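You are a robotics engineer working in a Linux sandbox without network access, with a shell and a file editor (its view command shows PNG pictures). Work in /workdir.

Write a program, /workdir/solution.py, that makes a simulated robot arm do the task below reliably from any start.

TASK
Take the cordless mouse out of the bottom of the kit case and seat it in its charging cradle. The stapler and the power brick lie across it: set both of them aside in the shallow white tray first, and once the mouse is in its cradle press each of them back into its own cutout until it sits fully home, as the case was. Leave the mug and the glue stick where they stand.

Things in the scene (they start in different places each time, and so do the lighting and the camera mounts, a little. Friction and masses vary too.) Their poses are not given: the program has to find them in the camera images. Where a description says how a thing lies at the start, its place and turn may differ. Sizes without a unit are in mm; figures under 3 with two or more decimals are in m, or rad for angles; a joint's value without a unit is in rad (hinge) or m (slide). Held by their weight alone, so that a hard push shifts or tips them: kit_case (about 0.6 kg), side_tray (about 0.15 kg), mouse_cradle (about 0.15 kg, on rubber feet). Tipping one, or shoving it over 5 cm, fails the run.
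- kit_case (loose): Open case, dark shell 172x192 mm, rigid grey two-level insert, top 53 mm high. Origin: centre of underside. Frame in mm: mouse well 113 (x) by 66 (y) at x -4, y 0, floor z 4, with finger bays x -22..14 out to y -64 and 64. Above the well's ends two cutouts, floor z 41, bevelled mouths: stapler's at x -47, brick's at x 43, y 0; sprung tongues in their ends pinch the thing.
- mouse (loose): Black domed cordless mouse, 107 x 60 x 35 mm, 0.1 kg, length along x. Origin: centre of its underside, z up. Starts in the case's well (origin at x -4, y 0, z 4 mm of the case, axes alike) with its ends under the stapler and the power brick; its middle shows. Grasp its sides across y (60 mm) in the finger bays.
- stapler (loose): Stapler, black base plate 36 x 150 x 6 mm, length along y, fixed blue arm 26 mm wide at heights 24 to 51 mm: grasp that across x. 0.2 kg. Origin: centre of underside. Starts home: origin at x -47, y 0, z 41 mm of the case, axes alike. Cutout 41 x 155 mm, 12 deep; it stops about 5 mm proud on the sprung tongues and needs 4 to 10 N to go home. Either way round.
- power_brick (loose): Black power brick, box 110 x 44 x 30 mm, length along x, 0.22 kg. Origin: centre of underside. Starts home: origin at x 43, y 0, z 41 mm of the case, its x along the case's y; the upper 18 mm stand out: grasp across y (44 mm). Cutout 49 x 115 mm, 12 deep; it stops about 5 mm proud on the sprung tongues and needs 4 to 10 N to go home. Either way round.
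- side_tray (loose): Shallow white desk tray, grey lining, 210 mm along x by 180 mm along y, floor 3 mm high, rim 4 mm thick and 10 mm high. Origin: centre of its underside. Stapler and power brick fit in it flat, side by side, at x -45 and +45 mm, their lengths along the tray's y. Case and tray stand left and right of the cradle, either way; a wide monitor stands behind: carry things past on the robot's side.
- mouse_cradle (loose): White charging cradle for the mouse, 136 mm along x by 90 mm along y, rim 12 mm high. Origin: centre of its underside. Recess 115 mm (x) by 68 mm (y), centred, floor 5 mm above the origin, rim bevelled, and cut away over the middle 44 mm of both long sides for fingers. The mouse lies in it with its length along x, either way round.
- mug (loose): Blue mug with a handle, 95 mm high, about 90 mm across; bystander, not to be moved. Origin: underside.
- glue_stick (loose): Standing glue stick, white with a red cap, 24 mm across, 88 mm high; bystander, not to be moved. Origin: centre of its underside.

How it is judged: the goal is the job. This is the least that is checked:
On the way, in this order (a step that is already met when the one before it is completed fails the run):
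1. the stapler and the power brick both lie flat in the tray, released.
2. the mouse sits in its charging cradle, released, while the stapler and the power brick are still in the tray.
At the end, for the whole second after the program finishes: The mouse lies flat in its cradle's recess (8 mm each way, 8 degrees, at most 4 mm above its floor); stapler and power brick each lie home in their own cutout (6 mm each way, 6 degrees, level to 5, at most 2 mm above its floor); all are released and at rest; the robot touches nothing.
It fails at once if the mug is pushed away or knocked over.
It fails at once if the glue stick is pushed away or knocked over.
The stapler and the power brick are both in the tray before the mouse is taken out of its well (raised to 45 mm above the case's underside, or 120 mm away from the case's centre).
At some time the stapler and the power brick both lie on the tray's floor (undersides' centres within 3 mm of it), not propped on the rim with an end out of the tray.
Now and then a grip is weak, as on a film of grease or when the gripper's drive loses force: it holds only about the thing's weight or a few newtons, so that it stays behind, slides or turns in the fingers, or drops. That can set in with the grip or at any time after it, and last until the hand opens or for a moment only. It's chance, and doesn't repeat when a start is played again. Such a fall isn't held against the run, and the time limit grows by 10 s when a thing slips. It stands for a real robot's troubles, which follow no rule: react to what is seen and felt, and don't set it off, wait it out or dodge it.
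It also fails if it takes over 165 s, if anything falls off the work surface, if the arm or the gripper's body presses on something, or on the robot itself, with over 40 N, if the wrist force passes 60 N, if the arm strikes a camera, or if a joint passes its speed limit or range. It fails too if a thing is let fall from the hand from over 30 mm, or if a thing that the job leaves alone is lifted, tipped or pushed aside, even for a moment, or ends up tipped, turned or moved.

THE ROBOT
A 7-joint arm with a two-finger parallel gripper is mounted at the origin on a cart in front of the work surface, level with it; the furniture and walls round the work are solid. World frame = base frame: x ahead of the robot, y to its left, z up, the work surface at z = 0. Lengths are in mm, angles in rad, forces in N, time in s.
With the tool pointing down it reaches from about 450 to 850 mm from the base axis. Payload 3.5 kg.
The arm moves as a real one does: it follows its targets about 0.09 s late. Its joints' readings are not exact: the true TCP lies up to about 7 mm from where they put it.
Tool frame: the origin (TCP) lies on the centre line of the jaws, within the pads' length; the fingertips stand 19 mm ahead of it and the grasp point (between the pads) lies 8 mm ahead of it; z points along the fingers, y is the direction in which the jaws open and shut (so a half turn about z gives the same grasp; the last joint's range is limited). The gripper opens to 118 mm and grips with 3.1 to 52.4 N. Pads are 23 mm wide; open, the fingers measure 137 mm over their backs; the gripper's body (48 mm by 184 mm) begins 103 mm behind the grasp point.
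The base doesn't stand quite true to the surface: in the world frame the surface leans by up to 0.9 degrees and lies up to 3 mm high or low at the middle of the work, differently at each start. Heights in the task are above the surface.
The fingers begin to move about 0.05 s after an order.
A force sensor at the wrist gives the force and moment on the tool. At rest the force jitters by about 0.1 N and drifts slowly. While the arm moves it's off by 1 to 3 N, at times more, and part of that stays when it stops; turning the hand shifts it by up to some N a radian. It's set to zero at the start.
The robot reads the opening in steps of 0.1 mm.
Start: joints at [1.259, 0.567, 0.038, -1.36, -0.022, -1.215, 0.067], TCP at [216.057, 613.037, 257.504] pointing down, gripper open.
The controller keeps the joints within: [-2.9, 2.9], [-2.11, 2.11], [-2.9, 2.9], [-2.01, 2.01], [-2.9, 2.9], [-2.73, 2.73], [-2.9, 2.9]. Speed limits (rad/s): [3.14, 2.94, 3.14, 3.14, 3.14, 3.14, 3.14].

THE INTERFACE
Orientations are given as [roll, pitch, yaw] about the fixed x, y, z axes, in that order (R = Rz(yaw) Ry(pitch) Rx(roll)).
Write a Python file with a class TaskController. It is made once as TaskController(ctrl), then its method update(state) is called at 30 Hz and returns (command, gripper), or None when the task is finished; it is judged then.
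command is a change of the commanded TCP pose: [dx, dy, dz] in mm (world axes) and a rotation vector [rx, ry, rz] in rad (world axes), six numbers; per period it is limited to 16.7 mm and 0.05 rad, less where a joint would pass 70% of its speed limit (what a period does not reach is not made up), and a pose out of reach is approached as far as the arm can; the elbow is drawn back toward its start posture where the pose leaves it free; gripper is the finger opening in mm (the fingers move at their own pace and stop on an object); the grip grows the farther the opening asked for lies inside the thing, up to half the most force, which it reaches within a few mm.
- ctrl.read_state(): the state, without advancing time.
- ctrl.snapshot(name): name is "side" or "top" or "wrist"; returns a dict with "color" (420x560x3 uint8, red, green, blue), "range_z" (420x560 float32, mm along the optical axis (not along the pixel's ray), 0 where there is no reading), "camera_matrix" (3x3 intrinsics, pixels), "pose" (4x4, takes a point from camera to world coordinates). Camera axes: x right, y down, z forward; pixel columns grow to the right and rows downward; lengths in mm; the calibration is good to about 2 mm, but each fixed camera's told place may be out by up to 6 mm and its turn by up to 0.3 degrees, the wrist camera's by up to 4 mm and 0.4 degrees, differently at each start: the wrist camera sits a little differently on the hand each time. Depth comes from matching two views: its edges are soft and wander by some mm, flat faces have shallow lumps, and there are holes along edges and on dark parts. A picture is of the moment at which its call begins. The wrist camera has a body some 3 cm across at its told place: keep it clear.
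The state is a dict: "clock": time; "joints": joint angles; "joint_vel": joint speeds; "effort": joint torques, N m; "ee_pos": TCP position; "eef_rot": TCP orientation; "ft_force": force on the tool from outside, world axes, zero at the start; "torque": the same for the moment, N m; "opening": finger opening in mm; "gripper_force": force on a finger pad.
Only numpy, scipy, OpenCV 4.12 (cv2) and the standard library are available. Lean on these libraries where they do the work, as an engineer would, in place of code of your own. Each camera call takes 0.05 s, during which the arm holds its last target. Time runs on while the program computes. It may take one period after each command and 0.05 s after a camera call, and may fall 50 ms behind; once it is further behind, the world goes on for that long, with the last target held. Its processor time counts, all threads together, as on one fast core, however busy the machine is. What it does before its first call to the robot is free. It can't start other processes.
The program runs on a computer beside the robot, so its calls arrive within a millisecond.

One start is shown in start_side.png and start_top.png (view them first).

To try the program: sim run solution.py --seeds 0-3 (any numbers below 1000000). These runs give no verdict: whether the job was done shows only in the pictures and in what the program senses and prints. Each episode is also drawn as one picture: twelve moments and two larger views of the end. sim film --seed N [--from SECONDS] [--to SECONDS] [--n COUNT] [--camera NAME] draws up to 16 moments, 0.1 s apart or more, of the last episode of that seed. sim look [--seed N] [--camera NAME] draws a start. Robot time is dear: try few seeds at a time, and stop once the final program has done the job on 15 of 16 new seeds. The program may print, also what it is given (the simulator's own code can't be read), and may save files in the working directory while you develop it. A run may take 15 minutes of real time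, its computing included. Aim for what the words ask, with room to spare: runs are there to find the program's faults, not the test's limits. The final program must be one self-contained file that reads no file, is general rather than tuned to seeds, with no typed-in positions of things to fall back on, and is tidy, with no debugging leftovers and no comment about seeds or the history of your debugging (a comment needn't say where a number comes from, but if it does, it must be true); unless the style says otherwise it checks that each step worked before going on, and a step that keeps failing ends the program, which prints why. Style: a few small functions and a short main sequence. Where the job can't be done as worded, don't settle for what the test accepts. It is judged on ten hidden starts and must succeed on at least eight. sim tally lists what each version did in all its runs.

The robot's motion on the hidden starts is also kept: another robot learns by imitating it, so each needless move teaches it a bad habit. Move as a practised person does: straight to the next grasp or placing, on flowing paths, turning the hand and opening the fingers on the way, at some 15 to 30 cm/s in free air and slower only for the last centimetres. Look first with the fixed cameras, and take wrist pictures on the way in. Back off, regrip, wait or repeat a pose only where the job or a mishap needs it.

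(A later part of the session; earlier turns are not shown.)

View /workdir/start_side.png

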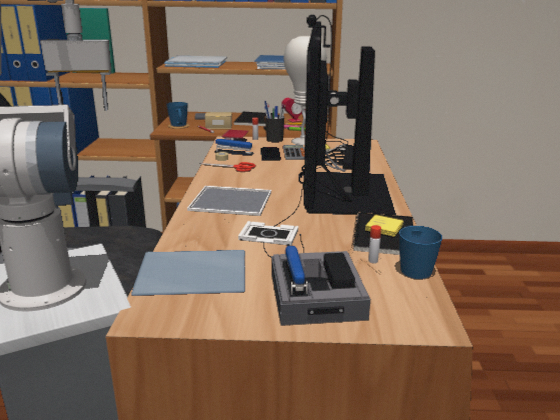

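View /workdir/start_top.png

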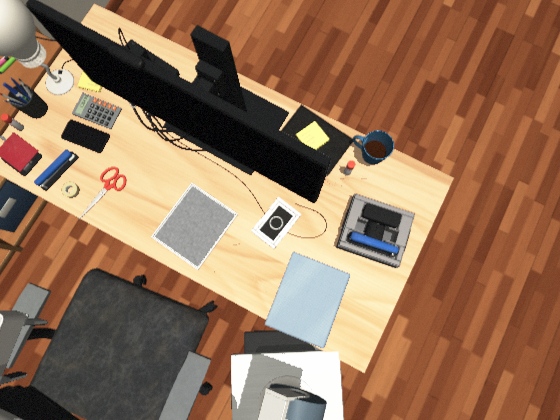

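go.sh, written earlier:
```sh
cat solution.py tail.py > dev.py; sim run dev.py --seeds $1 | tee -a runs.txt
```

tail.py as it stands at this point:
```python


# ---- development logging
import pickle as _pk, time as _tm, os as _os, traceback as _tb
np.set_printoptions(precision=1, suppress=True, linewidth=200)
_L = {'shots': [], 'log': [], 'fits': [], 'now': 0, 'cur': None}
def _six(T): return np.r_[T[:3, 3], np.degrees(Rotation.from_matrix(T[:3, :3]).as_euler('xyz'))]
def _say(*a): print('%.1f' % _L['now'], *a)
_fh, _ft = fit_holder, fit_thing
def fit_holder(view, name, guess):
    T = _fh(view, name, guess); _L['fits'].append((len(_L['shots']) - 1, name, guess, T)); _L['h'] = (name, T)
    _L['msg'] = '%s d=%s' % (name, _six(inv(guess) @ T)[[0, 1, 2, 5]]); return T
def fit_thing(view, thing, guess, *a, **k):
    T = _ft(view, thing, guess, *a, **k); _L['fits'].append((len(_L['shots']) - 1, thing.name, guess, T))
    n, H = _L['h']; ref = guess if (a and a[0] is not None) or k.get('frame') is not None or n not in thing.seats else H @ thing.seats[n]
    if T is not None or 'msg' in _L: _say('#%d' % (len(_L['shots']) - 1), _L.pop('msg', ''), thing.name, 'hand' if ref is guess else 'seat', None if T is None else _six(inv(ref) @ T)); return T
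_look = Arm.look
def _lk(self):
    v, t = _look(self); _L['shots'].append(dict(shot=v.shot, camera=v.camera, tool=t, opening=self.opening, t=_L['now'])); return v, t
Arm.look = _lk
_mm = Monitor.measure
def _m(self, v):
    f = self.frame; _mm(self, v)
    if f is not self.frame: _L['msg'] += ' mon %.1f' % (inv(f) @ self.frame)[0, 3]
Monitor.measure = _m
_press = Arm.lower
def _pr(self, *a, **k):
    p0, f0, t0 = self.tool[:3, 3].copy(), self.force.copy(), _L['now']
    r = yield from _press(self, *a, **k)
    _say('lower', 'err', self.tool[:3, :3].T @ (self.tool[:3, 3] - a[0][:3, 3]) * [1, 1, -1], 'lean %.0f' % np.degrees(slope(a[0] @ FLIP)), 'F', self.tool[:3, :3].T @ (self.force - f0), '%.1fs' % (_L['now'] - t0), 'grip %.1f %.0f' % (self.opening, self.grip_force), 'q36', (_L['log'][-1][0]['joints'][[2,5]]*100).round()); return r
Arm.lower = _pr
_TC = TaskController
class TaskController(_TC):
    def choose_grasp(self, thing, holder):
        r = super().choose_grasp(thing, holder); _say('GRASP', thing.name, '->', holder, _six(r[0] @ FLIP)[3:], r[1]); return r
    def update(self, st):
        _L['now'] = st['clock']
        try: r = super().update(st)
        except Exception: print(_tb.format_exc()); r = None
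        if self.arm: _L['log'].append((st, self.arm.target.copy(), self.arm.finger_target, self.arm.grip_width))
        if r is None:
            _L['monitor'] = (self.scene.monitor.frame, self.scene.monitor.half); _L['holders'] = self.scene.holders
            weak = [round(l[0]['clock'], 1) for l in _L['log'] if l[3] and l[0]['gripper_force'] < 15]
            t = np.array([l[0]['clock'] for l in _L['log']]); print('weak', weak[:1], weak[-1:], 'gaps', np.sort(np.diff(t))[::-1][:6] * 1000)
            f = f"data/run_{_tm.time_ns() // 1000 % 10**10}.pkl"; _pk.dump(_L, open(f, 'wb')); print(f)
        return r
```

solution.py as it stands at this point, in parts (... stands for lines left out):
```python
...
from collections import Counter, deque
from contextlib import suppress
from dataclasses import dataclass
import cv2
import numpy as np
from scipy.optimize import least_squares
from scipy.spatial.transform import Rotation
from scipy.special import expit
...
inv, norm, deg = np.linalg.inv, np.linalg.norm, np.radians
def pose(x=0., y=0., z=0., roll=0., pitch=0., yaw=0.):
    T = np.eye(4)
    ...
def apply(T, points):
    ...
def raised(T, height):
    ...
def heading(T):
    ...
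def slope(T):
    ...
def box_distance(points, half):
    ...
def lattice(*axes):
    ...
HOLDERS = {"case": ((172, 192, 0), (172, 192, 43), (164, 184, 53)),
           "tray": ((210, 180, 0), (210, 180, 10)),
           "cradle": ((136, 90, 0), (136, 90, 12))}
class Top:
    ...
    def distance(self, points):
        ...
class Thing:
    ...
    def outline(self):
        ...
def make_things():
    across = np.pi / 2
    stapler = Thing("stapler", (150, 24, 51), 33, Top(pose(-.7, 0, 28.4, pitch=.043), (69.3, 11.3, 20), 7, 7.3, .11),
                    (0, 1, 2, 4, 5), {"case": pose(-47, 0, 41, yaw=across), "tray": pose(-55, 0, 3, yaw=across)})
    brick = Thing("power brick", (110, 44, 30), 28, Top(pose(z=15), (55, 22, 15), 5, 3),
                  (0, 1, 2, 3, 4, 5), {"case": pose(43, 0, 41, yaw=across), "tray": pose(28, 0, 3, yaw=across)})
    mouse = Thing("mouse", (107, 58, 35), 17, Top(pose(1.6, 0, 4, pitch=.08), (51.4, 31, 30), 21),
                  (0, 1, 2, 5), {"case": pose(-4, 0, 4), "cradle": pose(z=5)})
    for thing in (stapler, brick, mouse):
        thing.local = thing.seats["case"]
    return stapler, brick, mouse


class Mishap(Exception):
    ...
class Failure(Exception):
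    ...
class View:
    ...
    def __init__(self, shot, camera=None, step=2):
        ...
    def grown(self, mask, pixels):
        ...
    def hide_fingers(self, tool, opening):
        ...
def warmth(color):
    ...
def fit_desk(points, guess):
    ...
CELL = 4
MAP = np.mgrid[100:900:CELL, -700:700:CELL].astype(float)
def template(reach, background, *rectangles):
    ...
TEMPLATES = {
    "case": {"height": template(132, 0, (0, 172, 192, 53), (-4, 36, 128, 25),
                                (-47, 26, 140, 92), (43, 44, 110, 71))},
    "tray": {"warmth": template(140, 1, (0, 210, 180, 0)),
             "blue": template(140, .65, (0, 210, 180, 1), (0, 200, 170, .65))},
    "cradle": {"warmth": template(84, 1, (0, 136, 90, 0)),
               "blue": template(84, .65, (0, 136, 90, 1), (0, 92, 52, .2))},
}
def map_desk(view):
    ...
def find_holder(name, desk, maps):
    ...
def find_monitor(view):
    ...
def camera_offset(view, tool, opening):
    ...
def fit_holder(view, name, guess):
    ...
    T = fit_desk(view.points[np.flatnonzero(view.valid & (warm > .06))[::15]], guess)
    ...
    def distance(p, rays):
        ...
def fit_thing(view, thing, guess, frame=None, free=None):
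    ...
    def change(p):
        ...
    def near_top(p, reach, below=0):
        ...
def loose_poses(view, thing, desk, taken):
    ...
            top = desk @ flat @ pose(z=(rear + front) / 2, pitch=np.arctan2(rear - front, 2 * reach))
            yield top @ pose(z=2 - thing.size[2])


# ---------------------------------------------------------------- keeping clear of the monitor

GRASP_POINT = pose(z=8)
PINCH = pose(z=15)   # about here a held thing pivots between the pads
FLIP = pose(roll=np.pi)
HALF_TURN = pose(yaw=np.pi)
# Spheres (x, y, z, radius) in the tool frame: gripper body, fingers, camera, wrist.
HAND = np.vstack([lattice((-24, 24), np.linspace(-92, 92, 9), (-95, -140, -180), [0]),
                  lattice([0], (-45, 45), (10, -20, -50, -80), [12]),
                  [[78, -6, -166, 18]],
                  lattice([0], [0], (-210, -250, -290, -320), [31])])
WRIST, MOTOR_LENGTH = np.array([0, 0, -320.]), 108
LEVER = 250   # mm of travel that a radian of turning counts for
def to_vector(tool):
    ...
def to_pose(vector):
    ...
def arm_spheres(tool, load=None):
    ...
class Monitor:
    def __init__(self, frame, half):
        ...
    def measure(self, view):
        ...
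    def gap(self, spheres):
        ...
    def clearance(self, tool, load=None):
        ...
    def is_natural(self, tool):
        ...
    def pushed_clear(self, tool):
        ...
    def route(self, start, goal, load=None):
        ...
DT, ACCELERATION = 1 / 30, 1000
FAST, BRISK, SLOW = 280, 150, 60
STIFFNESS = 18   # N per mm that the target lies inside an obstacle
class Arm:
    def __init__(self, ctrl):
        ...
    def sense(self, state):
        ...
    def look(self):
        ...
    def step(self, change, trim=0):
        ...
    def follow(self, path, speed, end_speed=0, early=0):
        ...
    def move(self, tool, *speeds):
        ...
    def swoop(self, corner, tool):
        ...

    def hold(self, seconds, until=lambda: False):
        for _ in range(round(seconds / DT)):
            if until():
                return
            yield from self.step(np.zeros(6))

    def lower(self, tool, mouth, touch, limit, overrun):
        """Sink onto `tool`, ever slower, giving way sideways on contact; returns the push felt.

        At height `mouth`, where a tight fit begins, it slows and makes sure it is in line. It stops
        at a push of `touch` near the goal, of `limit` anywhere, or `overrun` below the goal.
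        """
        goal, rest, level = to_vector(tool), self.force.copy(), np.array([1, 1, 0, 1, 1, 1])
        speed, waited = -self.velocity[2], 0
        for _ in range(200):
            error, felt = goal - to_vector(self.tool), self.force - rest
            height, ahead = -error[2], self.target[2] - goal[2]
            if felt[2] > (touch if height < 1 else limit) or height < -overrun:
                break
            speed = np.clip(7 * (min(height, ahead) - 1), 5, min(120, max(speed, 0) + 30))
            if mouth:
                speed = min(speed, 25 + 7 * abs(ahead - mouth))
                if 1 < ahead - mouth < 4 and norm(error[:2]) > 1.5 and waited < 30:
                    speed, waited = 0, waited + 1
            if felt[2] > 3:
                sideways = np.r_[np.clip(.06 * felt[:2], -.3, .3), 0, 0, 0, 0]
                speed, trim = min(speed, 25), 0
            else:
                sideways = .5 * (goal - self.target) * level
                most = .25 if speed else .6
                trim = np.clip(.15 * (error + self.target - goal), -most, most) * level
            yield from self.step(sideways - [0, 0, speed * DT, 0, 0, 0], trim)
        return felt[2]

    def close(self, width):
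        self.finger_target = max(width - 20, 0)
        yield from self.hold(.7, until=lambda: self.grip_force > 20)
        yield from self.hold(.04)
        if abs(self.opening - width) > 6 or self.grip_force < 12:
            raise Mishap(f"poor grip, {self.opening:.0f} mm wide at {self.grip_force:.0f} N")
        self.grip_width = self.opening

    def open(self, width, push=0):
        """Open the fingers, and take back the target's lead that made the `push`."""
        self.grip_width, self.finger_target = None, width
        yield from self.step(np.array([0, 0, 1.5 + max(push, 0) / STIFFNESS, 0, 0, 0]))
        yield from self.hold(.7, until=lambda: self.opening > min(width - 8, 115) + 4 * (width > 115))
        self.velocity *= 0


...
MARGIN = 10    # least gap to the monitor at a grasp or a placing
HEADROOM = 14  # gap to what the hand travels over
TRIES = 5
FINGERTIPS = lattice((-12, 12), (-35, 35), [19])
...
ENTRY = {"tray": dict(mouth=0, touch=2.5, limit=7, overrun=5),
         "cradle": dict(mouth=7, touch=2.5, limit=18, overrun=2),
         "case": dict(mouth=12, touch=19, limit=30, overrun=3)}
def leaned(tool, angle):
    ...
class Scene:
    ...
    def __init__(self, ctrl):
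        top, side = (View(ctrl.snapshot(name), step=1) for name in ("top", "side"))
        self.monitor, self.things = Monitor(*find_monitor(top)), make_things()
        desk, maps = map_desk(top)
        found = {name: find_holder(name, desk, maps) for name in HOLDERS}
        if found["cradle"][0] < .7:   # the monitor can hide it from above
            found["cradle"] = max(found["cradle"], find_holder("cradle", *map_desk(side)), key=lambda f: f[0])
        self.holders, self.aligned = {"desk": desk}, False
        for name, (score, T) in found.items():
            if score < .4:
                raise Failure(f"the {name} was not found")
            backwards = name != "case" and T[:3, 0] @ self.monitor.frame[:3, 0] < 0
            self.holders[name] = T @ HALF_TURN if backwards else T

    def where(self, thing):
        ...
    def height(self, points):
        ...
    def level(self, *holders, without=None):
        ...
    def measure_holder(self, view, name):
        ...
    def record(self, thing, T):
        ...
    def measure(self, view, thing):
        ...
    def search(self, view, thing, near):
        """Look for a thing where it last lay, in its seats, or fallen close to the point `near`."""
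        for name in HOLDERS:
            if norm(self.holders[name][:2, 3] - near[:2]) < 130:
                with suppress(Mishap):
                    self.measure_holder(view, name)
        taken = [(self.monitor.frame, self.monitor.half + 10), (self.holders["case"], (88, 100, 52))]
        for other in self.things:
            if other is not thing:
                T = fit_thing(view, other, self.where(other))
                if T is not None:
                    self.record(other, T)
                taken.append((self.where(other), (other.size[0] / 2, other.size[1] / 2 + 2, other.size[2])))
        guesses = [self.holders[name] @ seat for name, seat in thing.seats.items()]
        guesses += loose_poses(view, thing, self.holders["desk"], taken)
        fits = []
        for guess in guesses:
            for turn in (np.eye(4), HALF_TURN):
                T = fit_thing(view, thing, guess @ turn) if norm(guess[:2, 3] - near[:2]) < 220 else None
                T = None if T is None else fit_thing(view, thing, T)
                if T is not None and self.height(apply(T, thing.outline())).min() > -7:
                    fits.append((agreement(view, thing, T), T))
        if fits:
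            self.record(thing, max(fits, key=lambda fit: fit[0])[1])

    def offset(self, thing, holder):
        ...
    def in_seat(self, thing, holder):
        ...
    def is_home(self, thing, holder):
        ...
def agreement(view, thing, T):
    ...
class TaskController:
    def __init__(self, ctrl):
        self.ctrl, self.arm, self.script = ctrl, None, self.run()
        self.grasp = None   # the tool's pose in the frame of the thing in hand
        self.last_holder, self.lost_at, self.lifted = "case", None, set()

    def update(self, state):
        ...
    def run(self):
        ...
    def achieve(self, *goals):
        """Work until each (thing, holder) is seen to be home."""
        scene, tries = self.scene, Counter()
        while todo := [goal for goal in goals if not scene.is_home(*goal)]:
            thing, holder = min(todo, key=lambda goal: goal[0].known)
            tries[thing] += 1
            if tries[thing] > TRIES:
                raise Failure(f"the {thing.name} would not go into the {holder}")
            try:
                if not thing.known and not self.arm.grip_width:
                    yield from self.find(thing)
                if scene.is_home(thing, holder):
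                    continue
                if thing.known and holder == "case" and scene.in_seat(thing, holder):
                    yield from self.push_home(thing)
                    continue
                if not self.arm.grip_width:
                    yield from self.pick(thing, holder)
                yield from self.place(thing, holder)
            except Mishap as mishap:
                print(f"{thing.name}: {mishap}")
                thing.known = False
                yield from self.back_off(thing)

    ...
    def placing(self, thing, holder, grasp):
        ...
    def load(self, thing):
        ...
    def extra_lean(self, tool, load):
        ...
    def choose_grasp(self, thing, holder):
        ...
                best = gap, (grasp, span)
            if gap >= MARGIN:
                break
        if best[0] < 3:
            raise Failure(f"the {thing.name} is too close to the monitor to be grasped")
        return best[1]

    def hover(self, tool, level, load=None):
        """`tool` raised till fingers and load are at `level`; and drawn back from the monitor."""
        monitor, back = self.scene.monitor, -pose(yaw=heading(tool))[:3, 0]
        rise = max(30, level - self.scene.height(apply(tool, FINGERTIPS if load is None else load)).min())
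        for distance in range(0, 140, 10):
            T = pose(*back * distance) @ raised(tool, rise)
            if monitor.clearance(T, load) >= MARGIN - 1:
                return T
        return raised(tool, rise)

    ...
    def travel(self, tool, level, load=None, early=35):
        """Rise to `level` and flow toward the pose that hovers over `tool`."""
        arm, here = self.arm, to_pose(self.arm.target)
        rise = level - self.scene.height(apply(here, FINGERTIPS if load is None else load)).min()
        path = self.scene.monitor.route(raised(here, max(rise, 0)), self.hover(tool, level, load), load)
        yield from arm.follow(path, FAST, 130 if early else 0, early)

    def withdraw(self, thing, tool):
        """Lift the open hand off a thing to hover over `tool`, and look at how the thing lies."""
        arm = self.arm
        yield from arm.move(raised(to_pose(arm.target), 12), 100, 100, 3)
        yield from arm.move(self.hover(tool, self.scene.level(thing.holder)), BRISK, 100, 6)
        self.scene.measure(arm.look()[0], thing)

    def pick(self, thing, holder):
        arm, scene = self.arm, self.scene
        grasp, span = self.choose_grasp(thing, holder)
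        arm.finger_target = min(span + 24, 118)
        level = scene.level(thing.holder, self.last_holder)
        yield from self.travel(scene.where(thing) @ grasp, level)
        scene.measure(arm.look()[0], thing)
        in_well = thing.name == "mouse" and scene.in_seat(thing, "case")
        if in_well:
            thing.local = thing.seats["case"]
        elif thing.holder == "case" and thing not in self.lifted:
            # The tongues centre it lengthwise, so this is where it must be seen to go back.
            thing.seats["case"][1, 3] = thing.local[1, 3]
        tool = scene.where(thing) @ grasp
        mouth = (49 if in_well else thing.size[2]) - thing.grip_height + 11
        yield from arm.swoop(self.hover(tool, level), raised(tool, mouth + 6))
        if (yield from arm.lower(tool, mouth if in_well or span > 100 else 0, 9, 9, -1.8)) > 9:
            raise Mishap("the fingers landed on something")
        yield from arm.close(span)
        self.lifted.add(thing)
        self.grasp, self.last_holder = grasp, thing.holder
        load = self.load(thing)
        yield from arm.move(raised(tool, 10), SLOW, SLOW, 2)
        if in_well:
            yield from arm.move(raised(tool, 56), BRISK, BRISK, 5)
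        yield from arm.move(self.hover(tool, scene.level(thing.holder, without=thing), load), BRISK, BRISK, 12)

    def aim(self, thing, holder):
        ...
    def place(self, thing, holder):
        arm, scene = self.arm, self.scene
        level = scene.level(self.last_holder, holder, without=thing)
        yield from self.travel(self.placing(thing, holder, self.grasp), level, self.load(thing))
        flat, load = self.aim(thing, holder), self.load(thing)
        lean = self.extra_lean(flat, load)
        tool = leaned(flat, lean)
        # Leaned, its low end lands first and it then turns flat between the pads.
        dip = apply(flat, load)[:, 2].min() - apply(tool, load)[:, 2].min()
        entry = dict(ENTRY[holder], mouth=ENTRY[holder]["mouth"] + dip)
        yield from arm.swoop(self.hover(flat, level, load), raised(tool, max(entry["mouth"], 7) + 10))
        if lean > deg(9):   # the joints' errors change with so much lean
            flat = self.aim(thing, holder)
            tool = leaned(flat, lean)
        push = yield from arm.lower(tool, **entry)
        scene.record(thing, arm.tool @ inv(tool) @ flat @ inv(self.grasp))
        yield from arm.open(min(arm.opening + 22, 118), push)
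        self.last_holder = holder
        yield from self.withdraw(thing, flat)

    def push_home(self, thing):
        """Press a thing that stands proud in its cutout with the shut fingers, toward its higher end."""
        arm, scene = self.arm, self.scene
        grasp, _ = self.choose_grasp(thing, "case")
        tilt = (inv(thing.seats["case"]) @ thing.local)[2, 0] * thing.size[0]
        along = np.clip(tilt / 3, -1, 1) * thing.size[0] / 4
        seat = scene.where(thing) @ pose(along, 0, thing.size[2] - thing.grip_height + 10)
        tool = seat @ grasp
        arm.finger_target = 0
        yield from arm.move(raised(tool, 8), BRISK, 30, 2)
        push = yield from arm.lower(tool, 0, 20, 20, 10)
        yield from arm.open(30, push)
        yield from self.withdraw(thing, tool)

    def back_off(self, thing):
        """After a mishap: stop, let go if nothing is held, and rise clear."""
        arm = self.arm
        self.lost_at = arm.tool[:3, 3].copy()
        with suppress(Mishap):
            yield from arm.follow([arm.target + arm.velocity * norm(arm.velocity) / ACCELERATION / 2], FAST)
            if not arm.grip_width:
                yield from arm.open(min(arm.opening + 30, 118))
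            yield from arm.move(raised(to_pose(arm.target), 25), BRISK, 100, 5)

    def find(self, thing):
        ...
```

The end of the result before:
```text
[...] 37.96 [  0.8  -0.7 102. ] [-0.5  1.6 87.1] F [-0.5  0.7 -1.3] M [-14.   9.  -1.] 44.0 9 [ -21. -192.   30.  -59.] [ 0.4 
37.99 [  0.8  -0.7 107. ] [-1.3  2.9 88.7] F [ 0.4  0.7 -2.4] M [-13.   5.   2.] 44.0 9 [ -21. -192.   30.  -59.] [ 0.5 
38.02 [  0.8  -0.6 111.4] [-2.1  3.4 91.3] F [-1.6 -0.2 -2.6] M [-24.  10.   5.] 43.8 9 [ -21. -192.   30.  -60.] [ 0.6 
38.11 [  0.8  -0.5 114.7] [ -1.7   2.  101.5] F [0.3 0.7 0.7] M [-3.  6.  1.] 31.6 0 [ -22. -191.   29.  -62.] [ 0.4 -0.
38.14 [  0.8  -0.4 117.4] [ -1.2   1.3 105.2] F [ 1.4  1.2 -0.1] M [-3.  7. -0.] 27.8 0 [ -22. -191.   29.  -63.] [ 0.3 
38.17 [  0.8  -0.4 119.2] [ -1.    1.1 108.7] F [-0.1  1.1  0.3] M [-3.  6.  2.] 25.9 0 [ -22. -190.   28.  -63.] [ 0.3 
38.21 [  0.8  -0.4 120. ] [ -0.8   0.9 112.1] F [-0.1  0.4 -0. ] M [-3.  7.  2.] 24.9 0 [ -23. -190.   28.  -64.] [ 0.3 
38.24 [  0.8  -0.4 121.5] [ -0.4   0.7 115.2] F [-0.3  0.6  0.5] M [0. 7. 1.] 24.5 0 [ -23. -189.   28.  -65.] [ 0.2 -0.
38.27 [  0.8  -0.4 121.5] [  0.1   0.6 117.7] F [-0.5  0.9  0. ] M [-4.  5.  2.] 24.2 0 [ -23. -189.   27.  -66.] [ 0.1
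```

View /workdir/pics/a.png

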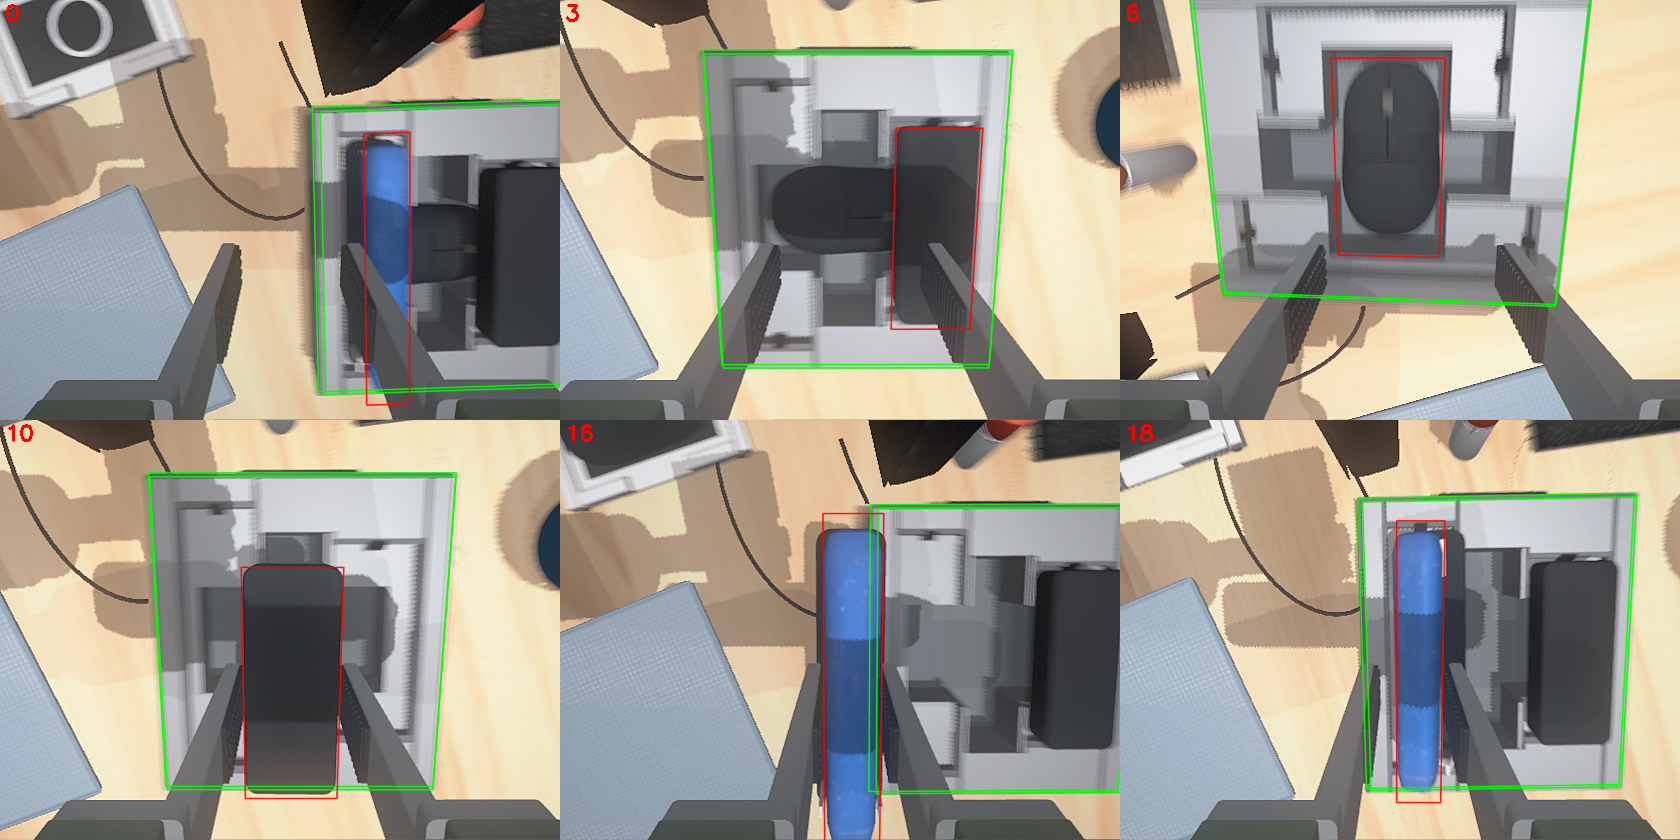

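```bash
cd /workdir; cat > t7.py <<'E'
import pickle,glob,time,numpy as np
from solution import *
np.set_printoptions(precision=2,suppress=True,linewidth=200)
V=[]
for f in sorted(glob.glob('data/survey*')):
  log,shots,r=pickle.load(open(f,'rb'))
  st=shots[0]['st'];tool=pose(*st['ee_pos'],*st['eef_rot']);off=camera_offset(View(shots[0]['wrist'],step=1),tool,118);tm=inv(tool)@shots[0]['wrist']['pose'];m=pose(*-off)@tm
  top=View(shots[0]['top'],step=1);H=find_holder('case',*map_desk(top))[1];H2=fit_holder(top,'case',H);print('top refine',(inv(H)@H2)[:3,3])
  for sh in shots[1:]:
    if sh['name'][:4] in('case','pre'):
      tool=sh['wrist']['pose']@inv(tm);v=View(sh['wrist'],tool@m);v.hide_fingers(tool,sh['st']['opening']);V.append((v,fit_holder(v,'case',H)))
s,b,_=make_things()
print('stapler',np.array([(inv(T@s.local)@fit_thing(v,s,T@s.local))[:3,3] for v,T in V]).T)
for depth,rad,hx,hy in((5,3,55,22),(3,3,55,22),(5,4,55,22),(5,4,55.5,22.5),(4,2,55,22),(8,3,55,22),(2.5,3,55.3,22.3)):
    b.top.depth,b.top.radius,b.top.half=depth,rad,(hx,hy,15)
    o=np.array([(inv(T@b.local)@fit_thing(v,b,T@b.local))[:3,3] for v,T in V]);print(depth,rad,hx,o.mean(0),o.std(0))
for f in sorted(glob.glob('data/start_*'))[:14]:
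    top=View(pickle.load(open(f,'rb'))['top'],step=1);H=find_holder('case',*map_desk(top))[1]
    try: print((inv(H)@fit_holder(top,'case',H))[:3,3])
    except Mishap as e: print(e)
E
python3 t7.py
```

```text
top refine [-1.19  0.84 -0.64]
top refine [-1.19  0.84 -0.64]
stapler [[ 0.42  0.42  0.3   0.31 -0.01  0.16 -0.26]
 [-0.06 -0.2  -0.4  -0.02 -0.04  0.05 -0.47]
 [ 0.09  0.11  0.15  0.14  0.23  0.22  0.16]]
5 3 55 [-1.09 -0.38  0.09] [0.2  0.2  0.03]
3 3 55 [-1.21 -0.08  0.06] [0.2  0.4  0.03]
5 4 55 [-0.77  0.01  0.1 ] [0.15 0.21 0.04]
5 4 55.5 [-1.27 -0.32  0.09] [0.17 0.23 0.04]
4 2 55 [-1.49 -0.34  0.09] [0.07 0.79 0.02]
8 3 55 [-1.12 -0.36  0.07] [0.12 0.19 0.04]
2.5 3 55.3 [-1.51 -0.32  0.09] [0.2  0.42 0.03]
[ 2.71 -1.54 -0.48]
[ 0.08  1.24 -0.88]
[ 1.05  0.74 -0.73]
[ 0.33  1.67 -0.79]
[-0.24  2.02 -0.99]
[-0.16 -3.79 -0.68]
the case is not where it was expected
[-1.19  0.84 -0.64]
[ 3.14 -0.03 -1.06]
[-3.09  0.23 -0.51]
[ 0.5  -0.84 -0.76]
[-1.15  1.05 -0.62]
[ 3.14  2.   -0.51]
[-2.35  2.08 -0.68]
```

```bash
cd /workdir; python3 - <<'E'
s=open('solution.py').read()
def rep(a,b):
    global s
    assert s.count(a)==1,(s.count(a),a)
    s=s.replace(a,b)
rep("Top(pose(z=15), (55, 22, 15), 5, 3)","Top(pose(z=15), (54.6, 22, 15), 6, 5)")
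rep("PINCH = pose(z=15) ","PINCH = pose(-7, 0, 17) ")
rep('''        self.holders, self.aligned = {"desk": desk}, False
''','''        with suppress(Mishap):
            found["case"] = found["case"][0], fit_holder(top, "case", found["case"][1])
        self.holders, self.aligned = {"desk": desk}, False
''')
a=s.index("    def lower(self");b=s.index("    def close(self")
s=s[:a]+'''    def lower(self, tool, mouth, touch, limit, overrun):
        """Sink onto `tool`, ever slower, giving way sideways on contact; returns the push felt.

        Above height `mouth`, where a tight fit begins, it creeps until it is in line. It stops at a
        push of `touch` near the goal, of `limit` anywhere, or `overrun` below the goal.
        """
        goal, level = to_vector(tool), np.array([1, 1, 0, 1, 1, 1])
        forces, rest = deque([self.force], maxlen=5), self.force
        speed, error, waited = max(-self.velocity[2], 0), 0, 0
        for _ in range(240):
            last_error, error = error, goal - to_vector(self.tool)
            height, ahead = -error[2], self.target[2] - goal[2]
            if height > mouth + 3:
                forces.append(self.force)
                rest = np.median(forces, axis=0)
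            felt = self.force - rest
            if felt[2] > (touch if height < 1 else limit) or height < -overrun:
                break
            speed = np.clip(7 * (min(height, ahead) - 1), 5, min(120, speed + 30))
            if mouth:
                speed = min(speed, 22 + (4 if ahead > mouth else 12) * abs(ahead - mouth))
                if 0 < ahead - mouth < 7 and norm(error[:2]) > 1.5 and waited < 40:
                    speed, waited = min(speed, 2.5 * (ahead - mouth)), waited + 1
            if felt[2] > 3:
                shove = felt[:2] * max(0, 1 - (1.5 + .2 * felt[2]) / max(norm(felt[:2]), 1e-9))
                sideways, speed, trim = np.r_[np.clip(.1 * shove, -.3, .3), 0, 0, 0, 0], min(speed, 22), 0
            else:   # only a standing error is trimmed: the arm works off the passing ones itself
                sideways = .5 * (goal - self.target) * level
                trim = .15 * (error - 2 * sideways) * level * (abs(error - last_error) < .2)
            yield from self.step(sideways - [0, 0, speed * DT, 0, 0, 0], trim)
        return felt[2]

    def ease(self, push):
        """Take back the target's lead that made a `push`."""
        yield from self.step(np.array([0, 0, 1.5 + max(push, 0) / STIFFNESS, 0, 0, 0]))
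        self.velocity *= 0

'''+s[b:]
rep('''        """Open the fingers, and take back the target's lead that made the `push`."""
''','')
rep('''        yield from self.step(np.array([0, 0, 1.5 + max(push, 0) / STIFFNESS, 0, 0, 0]))
        yield from self.hold(.7, until=lambda: self.opening > min(width - 8, 115) + 4 * (width > 115))
        self.velocity *= 0
''','''        enough = (self.opening + 2 * width) / 3
        yield from self.ease(push)
        yield from self.hold(.7, until=lambda: self.opening > enough)
''')
rep('''    def hover(self, tool, level, load=None):''','''    def hover(self, tool, level, load=None):''')
rep("rise = max(30, level","rise = max(46, level")
rep('''        in_well = thing.name == "mouse" and scene.in_seat(thing, "case")
        if in_well:
            thing.local = thing.seats["case"]
        elif thing.holder == "case" and thing not in self.lifted:
            # The tongues centre it lengthwise, so this is where it must be seen to go back.
            thing.seats["case"][1, 3] = thing.local[1, 3]
        tool = scene.where(thing) @ grasp
''','''        tool = scene.where(thing) @ grasp
        if scene.monitor.clearance(tool) < 2:
            raise Mishap("the monitor is closer than it looked")
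        in_well = thing.name == "mouse" and scene.in_seat(thing, "case")
''')
rep("raised(tool, mouth + 6))","raised(tool, mouth + 10))")
rep("        self.lifted.add(thing)\n","")
rep('self.last_holder, self.lost_at, self.lifted = "case", None, set()','self.last_holder, self.lost_at, self.pushed = "case", None, False')
rep('''        yield from arm.swoop(self.hover(flat, level, load), raised(tool, max(entry["mouth"], 7) + 10))
        if lean > deg(9):   # the joints' errors change with so much lean
            flat = self.aim(thing, holder)
            tool = leaned(flat, lean)
        push = yield from arm.lower(tool, **entry)
''','''        yield from arm.swoop(self.hover(flat, level, load), raised(tool, entry["mouth"] + (10 if dip > 5 else 22)))
        if holder != "tray":   # a tight fit needs a sharp picture, from close to the final posture
            yield from arm.move(raised(tool, entry["mouth"] + (5 if dip > 5 else 14)), SLOW, SLOW, 1)
            flat = self.aim(thing, holder)
            tool = leaned(flat, lean)
        push = yield from arm.lower(tool, **entry)
        if arm.tool[2, 3] - tool[2, 3] > 4.5:
            yield from arm.ease(push)
            raise Mishap(f"it caught on the {holder}")
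''')
rep('''        self.last_holder = holder
        yield from self.withdraw(thing, flat)''','''        self.last_holder, self.pushed = holder, False
        yield from self.withdraw(thing, flat)''')
rep('''        yield from arm.open(30, push)
''','''        self.pushed = True
        yield from arm.ease(push)
''')
rep('''        yield from arm.move(raised(to_pose(arm.target), 12), 100, 100, 3)
''','''        yield from arm.move(raised(to_pose(arm.target), 12), 100, 100, 3)
        arm.finger_target = max(arm.finger_target, 60)
''')
rep('holder == "case" and scene.in_seat(thing, holder):','holder == "case" and scene.in_seat(thing, holder) and not self.pushed:')
rep("early=35","early=28")
rep("130 if early else 0","110")
rep("def travel(self, tool, level, load=None, early=28):","def travel(self, tool, level, load=None):")
rep("FAST, 110, early)","FAST, 110, 28)")
open('solution.py','w').write(s)
s=open('tail.py').read()
s=s.replace("    _say('lower', 'err',","""    E = np.array([a[0][:3, 3] - l[0]['ee_pos'] for l in _L['log'] if l[0]['clock'] >= t0] or [np.zeros(3)]); m = k.get('mouth', 0 if k else a[1]); E = E[-E[:, 2] < m + 1]
    _say('lower', 'lat %.1f' % (norm(E[:, :2], axis=1).max() if len(E) else 0), 'err',""").replace("self.tool[:3, :3].T @ (self.tool[:3, 3] - a[0][:3, 3]) * [1, 1, -1]","pose(yaw=heading(self.tool))[:3, :3].T @ (self.tool[:3, 3] - a[0][:3, 3])").replace("self.tool[:3, :3].T @ (self.force - f0)","pose(yaw=heading(self.tool))[:3, :3].T @ (self.force - f0)")
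open('tail.py','w').write(s)
E
sh go.sh 12,15,17,34
```

```text
seed 12: ran (41.26 s, 0.31 s of it while the program computed)
  peaks (forces smoothed over 0.04 s; joint_speed as a share of its limit): {'wrist_N': 22.35, 'joint_speed': 0.33}
  printed:
    0.0 GRASP stapler -> tray [-0.  0.  0.] 24
    2.4 #0 case d=[ 4.6 -4.1  6.  -0.4] stapler seat [-0.2  0.7  0.5 -0.   0.  -0.1]
    3.6 lower lat 0.0 err [0.3 0.5 1.7] lean 1 F [ 0.2 -0.7  1. ] 0.9s grip 48.0 0 q36 [-20. -61.]
    5.8 #1 tray d=[-2.7  1.9  0.4 -3.3] stapler hand [ 0.3  0.  -0.8  0.  -0.   0. ]
    7.3 lower lat 0.1 err [-0.   0.   0.6] lean 1 F [1.2 0.6 4.3] 0.9s grip 23.6 26 q36 [-22. -58.]
    7.8 #2 tray d=[0.4 0.4 0.2 0. ] stapler seat [-0.9  0.4  0.3  0.   0.   0. ]
    7.8 GRASP power brick -> tray [-0.  0.  0.] 44
    9.2 #3 case d=[-2.8 -2.6  0.2  0.3] power brick seat [-0.6 -0.2  0.3  0.2 -0.   0. ]
    10.3 lower lat 0.0 err [-0.3  0.2  1.6] lean 1 F [ 0.3 -0.5 -0.6] 0.8s grip 68.0 0 q36 [-29. -69.]
    12.6 #4 tray d=[-0.1 -0.1  0.1 -0.1] power brick hand [ 0.5  0.  -0.6 -0.   0.1  0. ]
    13.8 lower lat 0.7 err [-0.3  0.6  0.6] lean 1 F [0.3 1.6 9.5] 0.9s grip 43.8 26 q36 [-16. -69.]
    14.4 #5 tray d=[0.2 0.3 0.3 0. ] power brick seat [-1.   0.6  0.2  0.  -0.  -0.3]
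    14.4 GRASP mouse -> cradle [-0.  0.  0.] 58
    16.8 #6 case d=[-1.9 -2.9 -0.2 -0.7] mouse seat [-0.4 -0.5  0.3 -0.   0.   0.2]
    18.4 lower lat 3.8 err [-0.2  0.3  1.7] lean 1 F [0.2 0.4 0.5] 1.4s grip 82.1 0 q36 [-57. -65.]
    19.8 #7 cradle d=[ 5.9 -1.9 -1.5 -2. ] mouse hand [ 0.7  0.  -0.6  0.   0.8  0. ]
    21.1 #8 cradle d=[-0.5  2.  -0.4  0.2] mouse hand [-1.1 -0.   0.  -0.  -1.7  0. ]
    22.8 lower lat 6.1 err [1.8 0.2 1.4] lean 27 F [-3.5 -0.6 18.3] 1.6s grip 57.4 26 q36 [-60. -13.]
    24.1 #9 cradle d=[ 0.4 -1.7  0.8 -0.2] mouse seat [ 2.1  0.1  0.7  0.  -0.2 -0. ]
    24.1 GRASP power brick -> case [-0.  0.  0.] 44
    26.2 #10 tray d=[-0.  -0.2 -0.2 -0.1] power brick seat [-0.9  1.1  0.2 -0.  -0.  -0.3]
    27.3 lower lat 0.0 err [-0.   0.3  1.7] lean 1 F [ 0.1  0.3 -0.7] 0.7s grip 68.0 0 q36 [ -9. -68.]
    29.6 #11 case d=[ 0.9 -2.8  0.2  0.1] power brick hand [ 1.   0.  -0.6 -0.   0.   0. ]
    30.0 #12 case d=[-0.2  1.5  0.1  0.2] power brick hand [-0.2  0.   0.   0.   0.  -0. ]
    31.6 lower lat 0.5 err [-0.3  0.   0.5] lean 1 F [-1.8  3.2 22.9] 1.6s grip 43.8 26 q36 [-22. -66.]
    32.2 #13 case d=[ 0.2 -0.4 -0.   0.1] power brick seat [-0.5  0.2  0.5 -0.1 -0.   0.1]
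    32.2 GRASP stapler -> case [-0.  0.  0.] 24
    33.6 #14 tray d=[-0.3 -0.4 -0.3 -0. ] stapler seat [-0.7  0.5  0.2  0.   0.  -0. ]
    34.7 lower lat 0.0 err [-0.1  0.2  1.8] lean 1 F [-0.1  1.6  0.6] 0.8s grip 48.0 0 q36 [-22. -58.]
    37.0 #15 case d=[ 0.1  0.3 -0.3 -0.1] stapler hand [ 0.6  0.  -0.7 -0.   0.   0. ]
    37.4 #16 case d=[-0.3 -0.3  0.   0. ] stapler hand [-0.1  0.  -0.  -0.   0.1 -0. ]
    38.9 lower lat 0.6 err [-0.5 -0.1  0.5] lean 1 F [-2.2  1.2 20.2] 1.5s grip 23.4 26 q36 [-32. -62.]
    39.5 #17 case d=[ 0.2 -0.2 -0.1  0.1] stapler seat [-0.1  0.2  0.4  0.   0.2 -0.1]
    done
    weak [] [] gaps [491.7  83.4  83.4  83.4  83.4  83.4]
    data/run_9787811366.pkl
seed 15: ran (46.63 s, 0.28 s of it while the program computed)
  peaks (forces smoothed over 0.04 s; joint_speed as a share of its limit): {'wrist_N': 20.71, 'joint_speed': 0.32}
  printed:
    0.0 GRASP stapler -> tray [-0. -8.  0.] 24
    3.7 #0 case d=[11.  -2.9  0.7  2. ] stapler seat [-0.   3.4 -0.1 -0.  -0.   0.4]
    4.8 lower lat 0.0 err [0.9 0.5 1.7] lean 8 F [ 0.5  0.  -1.3] 0.8s grip 48.0 0 q36 [-19. -71.]
    7.5 #1 tray d=[-3.7  2.8 -1.1  2. ] stapler hand [ 0.8 -0.  -0.5 -0.   0.1 -0. ]
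    9.1 lower lat 0.1 err [-0.1 -0.   0.3] lean 9 F [-2.  -0.5  1.9] 1.0s grip 23.4 26 q36 [ -7. -64.]
    9.6 #2 tray d=[ 1.4 -1.1  0.2  0.1] stapler seat [ 0.9  1.1  0.2  0.  -0.  -0. ]
    9.6 GRASP power brick -> tray [-0. -4. -0.] 44
    12.2 #3 case d=[-1.1  0.   0.5  0. ] power brick seat [-0.5  2.2  0.   0.   0.   0.3]
    13.2 lower lat 0.0 err [-0.2  0.5  1.6] lean 4 F [ 0.  -0.3  0.7] 0.7s grip 68.0 0 q36 [ -8. -83.]
    16.3 #4 tray d=[0.1 1.7 0.1 0.2] power brick hand [ 1.6  0.  -5.4  0.  -0.1  0. ]
    17.8 lower lat 0.5 err [-0.4 -0.2  0.7] lean 4 F [-1.3 -1.1  3.6] 1.1s grip 43.7 26 q36 [ -1. -81.]
    18.3 #5 tray d=[ 0.1 -1.5  0.2 -0.4] power brick seat [ 1.2 -1.   0.1 -0.2 -0.1  0.6]
    18.3 GRASP mouse -> cradle [4. 0. 0.] 58
    21.3 #6 case d=[-5.5  0.  -0.5 -0.1] mouse seat [-2.3 -0.3  0.  -0.   0.   0.5]
    22.8 lower lat 2.4 err [-0.4 -0.4  1.4] lean 5 F [ 1.  -0.6  0.7] 1.3s grip 82.1 0 q36 [-21. -69.]
    24.8 #7 cradle d=[-6.2  4.1 -1.1  2.1] mouse hand [ 2.  -0.1  1.1  0.  -0.3 -0. ]
    25.4 #8 cradle d=[ 0.3 -1.3 -0.2 -0.7] mouse hand [ 0.3  0.  -0.1  0.   0.4  0. ]
    26.6 lower lat 2.0 err [ 0.4 -0.6  0.4] lean 5 F [-0.  -1.1  3.4] 1.2s grip 58.0 26 q36 [-16. -50.]
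    27.2 #9 cradle d=[-0.5  0.1 -0.   0.2] mouse seat [ 0.5 -0.4  0.4  0.   0.  -0.4]
    27.2 GRASP power brick -> case [-0. -4. -0.] 44
    29.0 #10 tray d=[ 0.5  1.1 -0.2  0.6] power brick seat [-0.9 -0.9  0.2  0.1 -0.1 -0.5]
    30.1 lower lat 0.0 err [-0.3  0.1  1.6] lean 5 F [ 1.  -0.9  1. ] 0.8s grip 68.0 0 q36 [ 14. -79.]
    33.3 #11 case d=[ 1.8 -0.8  0.4 -0. ] power brick hand [ 0.6  0.  -5.3  0.   3.2  0. ]
    33.7 #12 case d=[-1.8 -0.   0.1  0.2] power brick hand [ 0.2  0.   0.  -0.   0.1 -0. ]
    35.2 lower lat 0.9 err [-0.7  0.  -0.2] lean 8 F [ 1.1  5.  20.5] 1.5s grip 43.7 26 q36 [  1. -79.]
    35.8 #13 case d=[-0.7 -0.2  0.  -0.1] power brick seat [-0.5 -0.8 -0.   0.2 -0.   0.4]
    35.8 GRASP stapler -> case [-0. -8.  0.] 24
    38.3 #14 tray d=[-2.   0.1 -0.2 -0.4] stapler seat [-1.3 -0.6  0.2  0.  -0.  -0.1]
    39.5 lower lat 0.0 err [-0.3 -0.3  1.6] lean 9 F [-1.4  0.3  0.4] 0.9s grip 48.0 0 q36 [ -4. -64.]
    42.4 #15 case d=[ 1.3 -0.7 -0.4 -0.4] stapler hand [ 1.3  0.  -0.1  0.  -0.1 -0. ]
    42.8 #16 case d=[-1.7  0.9  0.1  0.4] stapler hand [ 0.4  0.  -0.1 -0.   0.   0. ]
    44.3 lower lat 0.8 err [ 0.3  0.5 -0.2] lean 8 F [-1.9  4.1 22.6] 1.5s grip 23.4 26 q36 [-12. -68.]
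    44.8 #17 case d=[ 0.8 -0.3 -0.   0.2] stapler seat [-0.1  1.5 -0.   0.1  0.1 -0.5]
    done
    weak [] [] gaps [458.3  83.4  83.4  83.4  83.3  83.3]
    data/run_9823214914.pkl
seed 17: ran (25.99 s, 0.31 s of it while the program computed)
  peaks (forces smoothed over 0.04 s; joint_speed as a share of its limit): {'wrist_N': 14.05, 'joint_speed': 0.32}
  printed:
    0.0 GRASP stapler -> tray [-0.  0.  0.] 24
    2.3 #0 case d=[ 9.5 -4.1  8.1 -0.7] stapler seat [-0.4  0.4  0.2 -0.   0.  -0. ]
    3.5 lower lat 0.0 err [0.9 0.6 1.7] lean 1 F [ 0.4  1.7 -1.8] 0.9s grip 48.0 0 q36 [-11. -63.]
    6.1 #1 tray d=[-4.5  1.3 -0.9  0.3] stapler hand [ 0.4  0.  -1.2 -0.   0.1 -0. ]
    7.7 lower lat 0.4 err [-0.3  0.1  0. ] lean 1 F [0.4 0.2 5.2] 1.0s grip 23.4 26 q36 [-13. -66.]
    8.2 #2 tray d=[ 0.7  0.2 -0.1 -0.1] stapler seat [-1.1  0.4  0.2  0.   0.1  0. ]
    8.2 GRASP power brick -> tray [-0.  0.  0.] 44
    10.1 #3 case d=[-2.  -2.9 -0.7  0.3] power brick seat [ 0.3 -0.5  0.2 -0.3 -0.   0. ]
    11.2 lower lat 0.0 err [-0.7 -0.2  1.7] lean 1 F [-0.   0.3  2.1] 0.8s grip 68.0 0 q36 [-17. -71.]
    14.0 #4 tray d=[-0.2  0.1 -0.1  0.1] power brick hand [ 1.4 -0.  -0.6 -0.  -0.1  0. ]
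    15.4 lower lat 0.5 err [-0.   0.3  0. ] lean 1 F [0.2 0.3 5.3] 1.0s grip 43.8 26 q36 [ -9. -78.]
    16.0 #5 tray d=[ 0.5  0.1 -0.1  0.2] power brick seat [-0.8  0.4  0.1  0.2  0.1 -0.3]
    16.0 GRASP mouse -> cradle [-0.  0.  0.] 58
    18.6 #6 case d=[-4.2 -2.5 -0.2  0. ] mouse seat [ 1.4 -1.5  0.1 -0.   0.  -0.6]
    20.4 lower lat 1.4 err [-0.7  0.9  1.8] lean 1 F [ 0.3 -0.6  1. ] 1.5s grip 82.1 0 q36 [-43. -64.]
    22.3 #7 cradle d=[-4.5 13.3 -5.3 -2. ] mouse hand [ 0.3  0.  -0.8 -0.   0.4  0. ]
    mouse: it slipped out of the fingers
    23.8 #8 cradle d=[ 0.9 -1.  -0.1 -0.6] stapler hand None
    24.6 #9 cradle d=[-0.2 -1.2  0.  -0.1] stapler hand [-1.2  3.4  0.5 -0.   0.2 -0.6]
    stopped: the mouse was not found lying upright
    weak [] [] gaps [491.7  83.4  83.4  83.4  83.3  83.3]
    data/run_9788002049.pkl
seed 34: ran (39.3 s, 0.27 s of it while the program computed)
  peaks (forces smoothed over 0.04 s; joint_speed as a share of its limit): {'wrist_N': 18.95, 'joint_speed': 0.31}
  printed:
    0.0 GRASP stapler -> tray [-0.  0.  0.] 24
    3.6 #0 case d=[ 1.6  4.8  1.4 -0.8] mon -0.2 stapler seat [ 0.   0.1  0.3 -0.   0.  -0.1]
    4.7 lower lat 0.0 err [-0.1  0.2  1.7] lean 0 F [-2.2  0.4  0.3] 0.9s grip 48.0 0 q36 [-22. -65.]
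    7.4 #1 tray d=[ 3.8 -1.4  1.6 -3.1] stapler hand [ 0.   0.  -0.9 -0.  -0.1  0. ]
    8.8 lower lat 0.4 err [-0.4 -0.   0.5] lean 0 F [-1.5  0.9  5.8] 0.9s grip 23.4 26 q36 [ -7. -86.]
    9.3 #2 tray d=[-0.4  0.   0.3  0. ] stapler seat [-0.3 -0.7  0.3  0.  -0.   0.2]
    9.3 GRASP power brick -> tray [-0. -4. -0.] 44
    11.8 #3 case d=[-3.7  0.3 -0.3 -0.4] power brick seat [-0.2 -0.5  0.3  0.2 -0.1  0. ]
    12.8 lower lat 0.0 err [-0.1  0.5  1.6] lean 4 F [ 1.1  0.2 -0.2] 0.8s grip 68.0 0 q36 [ -9. -76.]
    15.8 #4 tray d=[ 0.3  0.1 -0.7 -0. ] power brick hand [ 0.8 -0.  -0.6 -0.   0.1 -0. ]
    17.2 lower lat 0.6 err [-0.4 -0.   0.6] lean 4 F [-1.1  0.4  6. ] 0.9s grip 43.8 26 q36 [ -2. -87.]
    17.7 #5 tray d=[-0.3  0.1  0.2 -0. ] power brick seat [-1.  -1.   0.2  0.  -0.1  0.1]
    17.7 GRASP mouse -> cradle [-0. -8.  0.] 58
    20.4 #6 case d=[-3.9  0.5 -0.3  0.3] mouse seat [ 1.4 -0.8  0.2  0.   0.  -1. ]
    21.4 lower lat 2.9 err [ 3.2  0.9 39.1] lean 8 F [-9.7 -1.4 30.6] 0.7s grip 82.1 14 q36 [-49. -56.]
    mouse: the fingers landed on something
    22.3 #7 case d=[ 1.5 -1.1 -0.2 -0.5] stapler seat None
    22.3 #7  mouse seat [ 1.5 -0.6  0.2  0.   0.   0.8]
    22.3 #7  mouse seat [ 1.4 -0.6  0.2 -0.   0.   0.4]
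    22.3 #7  mouse seat [  -2.4   -0.7    0.2    0.     0.  -178.9]
    22.3 #7  mouse seat [  -2.5   -0.6    0.3    0.     0.  -178.9]
    22.3 GRASP mouse -> cradle [-0. -8.  0.] 58
    22.8 #8 case d=[-0.2  0.9  0.1 -0.3] mouse seat [ 1.9 -1.1  0.1  0.   0.   0.7]
    24.4 lower lat 1.4 err [0.  0.1 1.7] lean 8 F [-0.3  1.3  1.2] 1.3s grip 82.1 0 q36 [-40. -46.]
    26.5 #9 cradle d=[ 0.8  0.9 -0.4 -3.2] mouse hand [ 0.3 -0.  -0.8  0.   0.1 -0. ]
    27.1 #10 cradle d=[-0.4  0.4  0.2 -0.2] mouse hand [ 0.1 -0.  -0.  -0.   0.2  0. ]
    28.2 lower lat 0.8 err [-0.1  0.   0.7] lean 8 F [-1.3 -0.9  5. ] 1.1s grip 56.9 26 q36 [-55. -51.]
    28.7 #11 cradle d=[-0.3  0.4 -0.   0.1] mouse seat [ 0.1 -1.1  0.7  0.  -0.  -0.2]
    28.7 GRASP power brick -> case [-0. -4. -0.] 44
    30.6 #12 tray d=[ 0.2  0.  -0.1 -0. ] power brick seat [-1.2 -0.8  0.3  0.5 -0.   0.3]
    31.8 lower lat 0.0 err [ 0.2 -0.3  1.6] lean 4 F [-0.3  0.4  0.1] 0.8s grip 68.0 0 q36 [  6. -88.]
    34.9 #13 case d=[ 1.  -0.6  0.4 -0. ] power brick hand [ 0.8  0.  -6.4 -0.   0.4  0. ]
    power brick: the case is not where it was expected
    power brick: the case is not where it was expected
    power brick: the case is not where it was expected
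    power brick: the case is not where it was expected
    power brick: the case is not where it was expected
    stopped: the power brick would not go into the case
    weak [32.8] [32.8] gaps [450.   83.4  83.4  83.4  83.4  83.4]
    data/run_9791925569.pkl
seed 12 drawn, picture: /workdir/pics/film_81_12.png
seed 15 drawn, picture: /workdir/pics/film_81_15.png
seed 17 drawn, picture: /workdir/pics/film_81_17.png
seed 34 drawn, picture: /workdir/pics/film_81_34.png
4 run
```

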